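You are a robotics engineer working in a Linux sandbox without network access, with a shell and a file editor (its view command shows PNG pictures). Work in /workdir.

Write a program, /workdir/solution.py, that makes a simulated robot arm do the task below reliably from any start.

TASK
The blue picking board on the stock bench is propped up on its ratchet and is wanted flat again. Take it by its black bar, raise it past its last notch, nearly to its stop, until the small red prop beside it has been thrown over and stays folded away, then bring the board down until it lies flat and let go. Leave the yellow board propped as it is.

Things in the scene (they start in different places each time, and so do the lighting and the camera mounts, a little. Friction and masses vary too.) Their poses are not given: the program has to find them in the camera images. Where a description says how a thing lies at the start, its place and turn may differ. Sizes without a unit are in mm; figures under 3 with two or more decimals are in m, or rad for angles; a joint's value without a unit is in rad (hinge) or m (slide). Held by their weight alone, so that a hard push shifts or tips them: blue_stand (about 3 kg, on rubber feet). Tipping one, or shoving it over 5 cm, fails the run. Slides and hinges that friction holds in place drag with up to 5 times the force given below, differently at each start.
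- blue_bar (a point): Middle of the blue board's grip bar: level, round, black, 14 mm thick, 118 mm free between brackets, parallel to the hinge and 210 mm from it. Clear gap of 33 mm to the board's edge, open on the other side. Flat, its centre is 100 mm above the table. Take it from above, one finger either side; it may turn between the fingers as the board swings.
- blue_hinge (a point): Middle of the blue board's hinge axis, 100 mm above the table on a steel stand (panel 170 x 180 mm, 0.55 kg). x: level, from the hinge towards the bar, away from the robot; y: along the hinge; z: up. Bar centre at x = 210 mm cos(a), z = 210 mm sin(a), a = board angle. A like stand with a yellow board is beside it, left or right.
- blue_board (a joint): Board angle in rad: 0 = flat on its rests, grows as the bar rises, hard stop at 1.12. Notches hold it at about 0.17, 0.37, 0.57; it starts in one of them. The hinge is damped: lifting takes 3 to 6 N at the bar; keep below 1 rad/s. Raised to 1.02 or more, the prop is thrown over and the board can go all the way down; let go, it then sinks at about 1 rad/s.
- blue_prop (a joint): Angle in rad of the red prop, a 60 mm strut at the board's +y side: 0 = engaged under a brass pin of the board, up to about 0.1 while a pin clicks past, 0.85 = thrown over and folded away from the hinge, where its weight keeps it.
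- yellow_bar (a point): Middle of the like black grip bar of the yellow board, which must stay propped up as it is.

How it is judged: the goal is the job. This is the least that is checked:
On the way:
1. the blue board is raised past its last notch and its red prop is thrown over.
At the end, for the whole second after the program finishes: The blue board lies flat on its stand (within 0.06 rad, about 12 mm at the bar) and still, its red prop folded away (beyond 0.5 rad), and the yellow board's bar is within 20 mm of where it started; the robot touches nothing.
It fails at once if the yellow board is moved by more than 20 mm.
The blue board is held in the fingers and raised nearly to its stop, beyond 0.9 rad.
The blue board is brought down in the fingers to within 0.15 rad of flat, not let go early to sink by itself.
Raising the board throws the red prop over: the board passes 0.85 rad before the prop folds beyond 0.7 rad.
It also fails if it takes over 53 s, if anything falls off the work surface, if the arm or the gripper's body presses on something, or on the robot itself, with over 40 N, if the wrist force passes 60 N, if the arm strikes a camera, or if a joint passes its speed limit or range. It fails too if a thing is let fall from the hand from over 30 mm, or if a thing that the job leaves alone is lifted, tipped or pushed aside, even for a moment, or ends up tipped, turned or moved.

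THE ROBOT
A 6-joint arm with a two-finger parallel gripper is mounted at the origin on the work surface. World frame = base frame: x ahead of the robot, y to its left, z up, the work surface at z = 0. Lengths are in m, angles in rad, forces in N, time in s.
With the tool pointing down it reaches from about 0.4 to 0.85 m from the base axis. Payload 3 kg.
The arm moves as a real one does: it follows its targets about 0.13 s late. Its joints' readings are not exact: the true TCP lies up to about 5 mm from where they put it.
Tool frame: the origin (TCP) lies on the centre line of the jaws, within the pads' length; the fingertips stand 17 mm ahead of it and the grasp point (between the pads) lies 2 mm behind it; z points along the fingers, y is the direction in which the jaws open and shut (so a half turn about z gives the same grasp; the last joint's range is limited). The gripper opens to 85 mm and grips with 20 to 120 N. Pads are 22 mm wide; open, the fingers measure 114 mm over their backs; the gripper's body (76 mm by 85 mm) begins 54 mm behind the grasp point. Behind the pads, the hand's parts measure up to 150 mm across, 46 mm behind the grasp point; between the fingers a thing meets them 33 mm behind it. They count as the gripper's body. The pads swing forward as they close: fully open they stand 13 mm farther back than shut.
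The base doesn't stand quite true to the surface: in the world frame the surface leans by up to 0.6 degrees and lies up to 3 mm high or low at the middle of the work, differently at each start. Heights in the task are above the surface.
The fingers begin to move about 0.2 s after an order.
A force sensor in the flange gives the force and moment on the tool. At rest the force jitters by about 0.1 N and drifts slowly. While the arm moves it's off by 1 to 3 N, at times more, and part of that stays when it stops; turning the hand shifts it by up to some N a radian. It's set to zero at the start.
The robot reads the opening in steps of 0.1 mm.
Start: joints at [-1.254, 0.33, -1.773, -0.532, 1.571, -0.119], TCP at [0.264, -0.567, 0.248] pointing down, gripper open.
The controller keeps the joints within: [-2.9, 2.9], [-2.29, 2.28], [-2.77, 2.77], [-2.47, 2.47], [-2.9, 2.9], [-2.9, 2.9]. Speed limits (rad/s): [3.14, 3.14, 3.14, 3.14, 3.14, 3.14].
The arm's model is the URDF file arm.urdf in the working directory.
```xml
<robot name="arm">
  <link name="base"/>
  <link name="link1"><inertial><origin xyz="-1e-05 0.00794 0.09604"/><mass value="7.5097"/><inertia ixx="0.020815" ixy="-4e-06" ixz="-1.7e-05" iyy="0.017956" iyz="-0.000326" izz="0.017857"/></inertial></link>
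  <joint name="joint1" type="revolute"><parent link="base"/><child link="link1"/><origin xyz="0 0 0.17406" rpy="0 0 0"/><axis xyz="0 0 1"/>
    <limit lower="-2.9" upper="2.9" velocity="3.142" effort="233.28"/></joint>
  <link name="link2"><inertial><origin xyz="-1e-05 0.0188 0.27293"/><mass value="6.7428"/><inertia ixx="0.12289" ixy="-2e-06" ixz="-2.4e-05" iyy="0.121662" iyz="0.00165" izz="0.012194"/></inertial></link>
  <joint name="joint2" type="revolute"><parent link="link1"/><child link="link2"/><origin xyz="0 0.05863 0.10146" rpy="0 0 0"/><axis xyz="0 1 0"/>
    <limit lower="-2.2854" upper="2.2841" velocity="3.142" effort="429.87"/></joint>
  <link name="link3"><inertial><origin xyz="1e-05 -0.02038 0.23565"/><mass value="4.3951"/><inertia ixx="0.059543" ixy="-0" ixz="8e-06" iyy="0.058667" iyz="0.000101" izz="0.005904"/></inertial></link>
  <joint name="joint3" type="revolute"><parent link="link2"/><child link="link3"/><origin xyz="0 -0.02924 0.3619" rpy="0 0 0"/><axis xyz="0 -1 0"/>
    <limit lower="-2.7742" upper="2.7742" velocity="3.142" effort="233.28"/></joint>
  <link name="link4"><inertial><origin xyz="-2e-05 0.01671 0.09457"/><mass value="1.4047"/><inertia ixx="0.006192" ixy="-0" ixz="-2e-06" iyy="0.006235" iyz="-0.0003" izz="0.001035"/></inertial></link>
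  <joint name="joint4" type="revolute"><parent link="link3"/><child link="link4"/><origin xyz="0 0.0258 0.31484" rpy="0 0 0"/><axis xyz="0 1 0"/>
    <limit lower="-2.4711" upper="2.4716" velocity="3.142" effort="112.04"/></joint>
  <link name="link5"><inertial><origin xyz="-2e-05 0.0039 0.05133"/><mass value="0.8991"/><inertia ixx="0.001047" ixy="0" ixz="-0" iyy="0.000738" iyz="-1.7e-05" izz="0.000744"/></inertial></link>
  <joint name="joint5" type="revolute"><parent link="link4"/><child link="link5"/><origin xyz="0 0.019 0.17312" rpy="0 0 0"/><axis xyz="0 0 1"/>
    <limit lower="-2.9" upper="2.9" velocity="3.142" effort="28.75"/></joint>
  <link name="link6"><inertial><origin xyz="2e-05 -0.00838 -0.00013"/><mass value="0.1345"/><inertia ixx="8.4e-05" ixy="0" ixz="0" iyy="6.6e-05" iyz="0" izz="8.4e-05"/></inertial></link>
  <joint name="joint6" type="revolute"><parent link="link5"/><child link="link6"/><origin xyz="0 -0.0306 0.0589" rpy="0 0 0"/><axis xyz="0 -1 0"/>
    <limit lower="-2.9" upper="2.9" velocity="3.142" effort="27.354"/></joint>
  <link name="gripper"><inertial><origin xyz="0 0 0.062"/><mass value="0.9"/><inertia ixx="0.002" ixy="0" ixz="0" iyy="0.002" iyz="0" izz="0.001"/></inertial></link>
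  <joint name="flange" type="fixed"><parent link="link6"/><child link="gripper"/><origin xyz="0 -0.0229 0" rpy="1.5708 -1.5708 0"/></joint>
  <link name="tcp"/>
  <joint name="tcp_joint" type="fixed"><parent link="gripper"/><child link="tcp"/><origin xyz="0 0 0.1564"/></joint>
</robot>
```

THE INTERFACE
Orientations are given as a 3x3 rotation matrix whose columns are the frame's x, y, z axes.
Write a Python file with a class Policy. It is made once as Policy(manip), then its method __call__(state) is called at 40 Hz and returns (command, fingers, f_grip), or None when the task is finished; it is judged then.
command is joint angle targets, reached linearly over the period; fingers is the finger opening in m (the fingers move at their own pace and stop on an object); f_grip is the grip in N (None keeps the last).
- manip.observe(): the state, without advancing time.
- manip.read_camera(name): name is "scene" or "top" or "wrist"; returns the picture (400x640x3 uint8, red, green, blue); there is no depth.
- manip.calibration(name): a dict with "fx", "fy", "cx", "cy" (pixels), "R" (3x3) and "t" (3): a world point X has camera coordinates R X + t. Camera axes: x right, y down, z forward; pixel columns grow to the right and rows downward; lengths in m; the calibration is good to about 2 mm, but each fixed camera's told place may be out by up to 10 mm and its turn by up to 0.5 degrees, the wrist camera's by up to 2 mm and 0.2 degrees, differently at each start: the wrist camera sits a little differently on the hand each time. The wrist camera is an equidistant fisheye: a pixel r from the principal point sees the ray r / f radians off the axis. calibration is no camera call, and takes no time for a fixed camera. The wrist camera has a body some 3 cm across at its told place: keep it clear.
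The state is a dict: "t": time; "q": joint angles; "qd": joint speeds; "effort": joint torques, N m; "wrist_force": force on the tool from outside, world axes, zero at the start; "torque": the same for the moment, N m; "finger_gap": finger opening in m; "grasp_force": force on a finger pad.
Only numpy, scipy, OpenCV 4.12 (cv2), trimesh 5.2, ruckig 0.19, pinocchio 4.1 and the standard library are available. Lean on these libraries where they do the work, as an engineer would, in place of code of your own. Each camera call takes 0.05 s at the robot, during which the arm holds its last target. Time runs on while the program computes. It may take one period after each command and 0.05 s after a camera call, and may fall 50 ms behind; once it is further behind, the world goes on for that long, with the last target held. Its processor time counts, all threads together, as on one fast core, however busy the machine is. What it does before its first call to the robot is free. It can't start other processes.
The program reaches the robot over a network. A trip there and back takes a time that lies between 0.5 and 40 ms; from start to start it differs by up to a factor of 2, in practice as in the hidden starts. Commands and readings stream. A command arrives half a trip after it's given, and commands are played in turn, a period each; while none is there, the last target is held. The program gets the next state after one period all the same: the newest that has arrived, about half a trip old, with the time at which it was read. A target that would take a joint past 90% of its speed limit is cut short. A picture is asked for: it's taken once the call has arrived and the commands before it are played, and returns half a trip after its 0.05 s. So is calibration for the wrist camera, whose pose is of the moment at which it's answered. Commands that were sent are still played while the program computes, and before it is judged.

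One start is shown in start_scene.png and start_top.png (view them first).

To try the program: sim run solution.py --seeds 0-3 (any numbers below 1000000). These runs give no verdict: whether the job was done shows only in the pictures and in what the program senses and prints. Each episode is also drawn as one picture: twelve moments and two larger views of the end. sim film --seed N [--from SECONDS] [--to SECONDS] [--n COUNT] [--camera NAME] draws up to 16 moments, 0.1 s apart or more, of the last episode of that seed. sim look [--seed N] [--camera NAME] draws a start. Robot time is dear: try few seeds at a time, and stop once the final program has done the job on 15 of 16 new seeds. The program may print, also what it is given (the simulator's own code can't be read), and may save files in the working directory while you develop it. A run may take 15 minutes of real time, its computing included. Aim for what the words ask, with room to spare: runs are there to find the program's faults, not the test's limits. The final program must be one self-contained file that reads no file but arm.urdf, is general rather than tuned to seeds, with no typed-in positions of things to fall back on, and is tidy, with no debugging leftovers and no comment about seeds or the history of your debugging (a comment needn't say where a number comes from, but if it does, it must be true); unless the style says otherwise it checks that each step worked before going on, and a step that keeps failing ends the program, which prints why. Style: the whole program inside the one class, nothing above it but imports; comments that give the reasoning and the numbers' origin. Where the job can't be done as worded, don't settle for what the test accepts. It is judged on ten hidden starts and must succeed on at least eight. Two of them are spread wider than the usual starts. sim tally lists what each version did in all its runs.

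View /workdir/start_scene.png

View /workdir/start_top.png

```bash
cd /workdir; ls -la; sim --help; sim run --help; sim look --help; sim film --help; nproc
```

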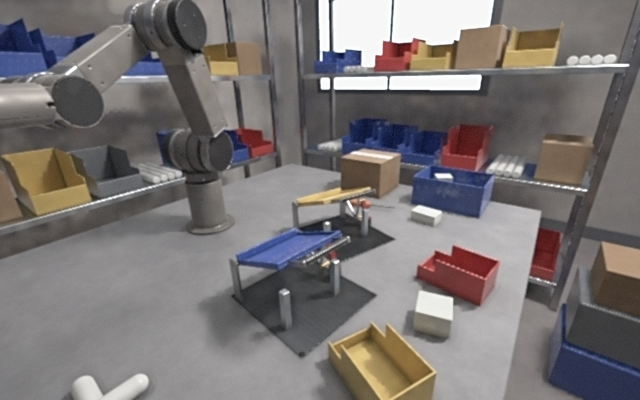

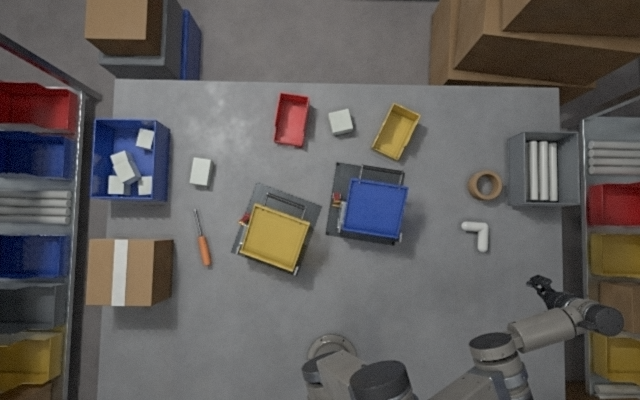

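```text
total 684
drwxr-xr-x  3 agent agent   4096 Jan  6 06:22 .
drwxr-xr-x 23 root  root    4096 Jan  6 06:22 ..
-rw-r--r--  1 agent agent   3056 Jan  1  1970 arm.urdf
drwxr-xr-x  2 agent agent   4096 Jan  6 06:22 pics
-rw-r--r--  1 agent agent 335174 Jan  1  1970 start_scene.png
-rw-r--r--  1 agent agent 344455 Jan  1  1970 start_top.png
usage: sim [-h] {run,look,film,tally} ...

positional arguments:
  {run,look,film,tally}

options:
  -h, --help            show this help message and exit
usage: sim run [-h] [--seeds SEEDS] [--film] program

positional arguments:
  program

options:
  -h, --help     show this help message and exit
  --seeds SEEDS
  --film
usage: sim look [-h] [--seed SEED] [--camera CAMERA]

options:
  -h, --help       show this help message and exit
  --seed SEED
  --camera CAMERA
usage: sim film [-h] [--seed SEED] [--from START] [--to STOP] [--n N]
                [--camera CAMERA]

options:
  -h, --help       show this help message and exit
  --seed SEED
  --from START
  --to STOP
  --n N
  --camera CAMERA
4
```

```bash
cd /workdir; for s in 0 1 2 3 4 5; do sim look --seed $s --camera top; done; sim look --seed 0 --camera wrist; sim look --seed 0; ls pics; python -c "
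import cv2
a=cv2.imread('start_scene.png')[170:370,200:420];b=cv2.imread('start_top.png')[120:320,210:430]
cv2.imwrite('z.png',cv2.resize(cv2.hconcat([a,b]),None,fx=4,fy=4,interpolation=cv2.INTER_CUBIC))"
```

View /workdir/z.png

```text
picture: /workdir/pics/look_1.png
picture: /workdir/pics/look_2.png
picture: /workdir/pics/look_3.png
picture: /workdir/pics/look_4.png
picture: /workdir/pics/look_5.png
picture: /workdir/pics/look_6.png
picture: /workdir/pics/look_7.png
picture: /workdir/pics/look_8.png
look_1.png
look_2.png
look_3.png
look_4.png
look_5.png
look_6.png
look_7.png
look_8.png
```

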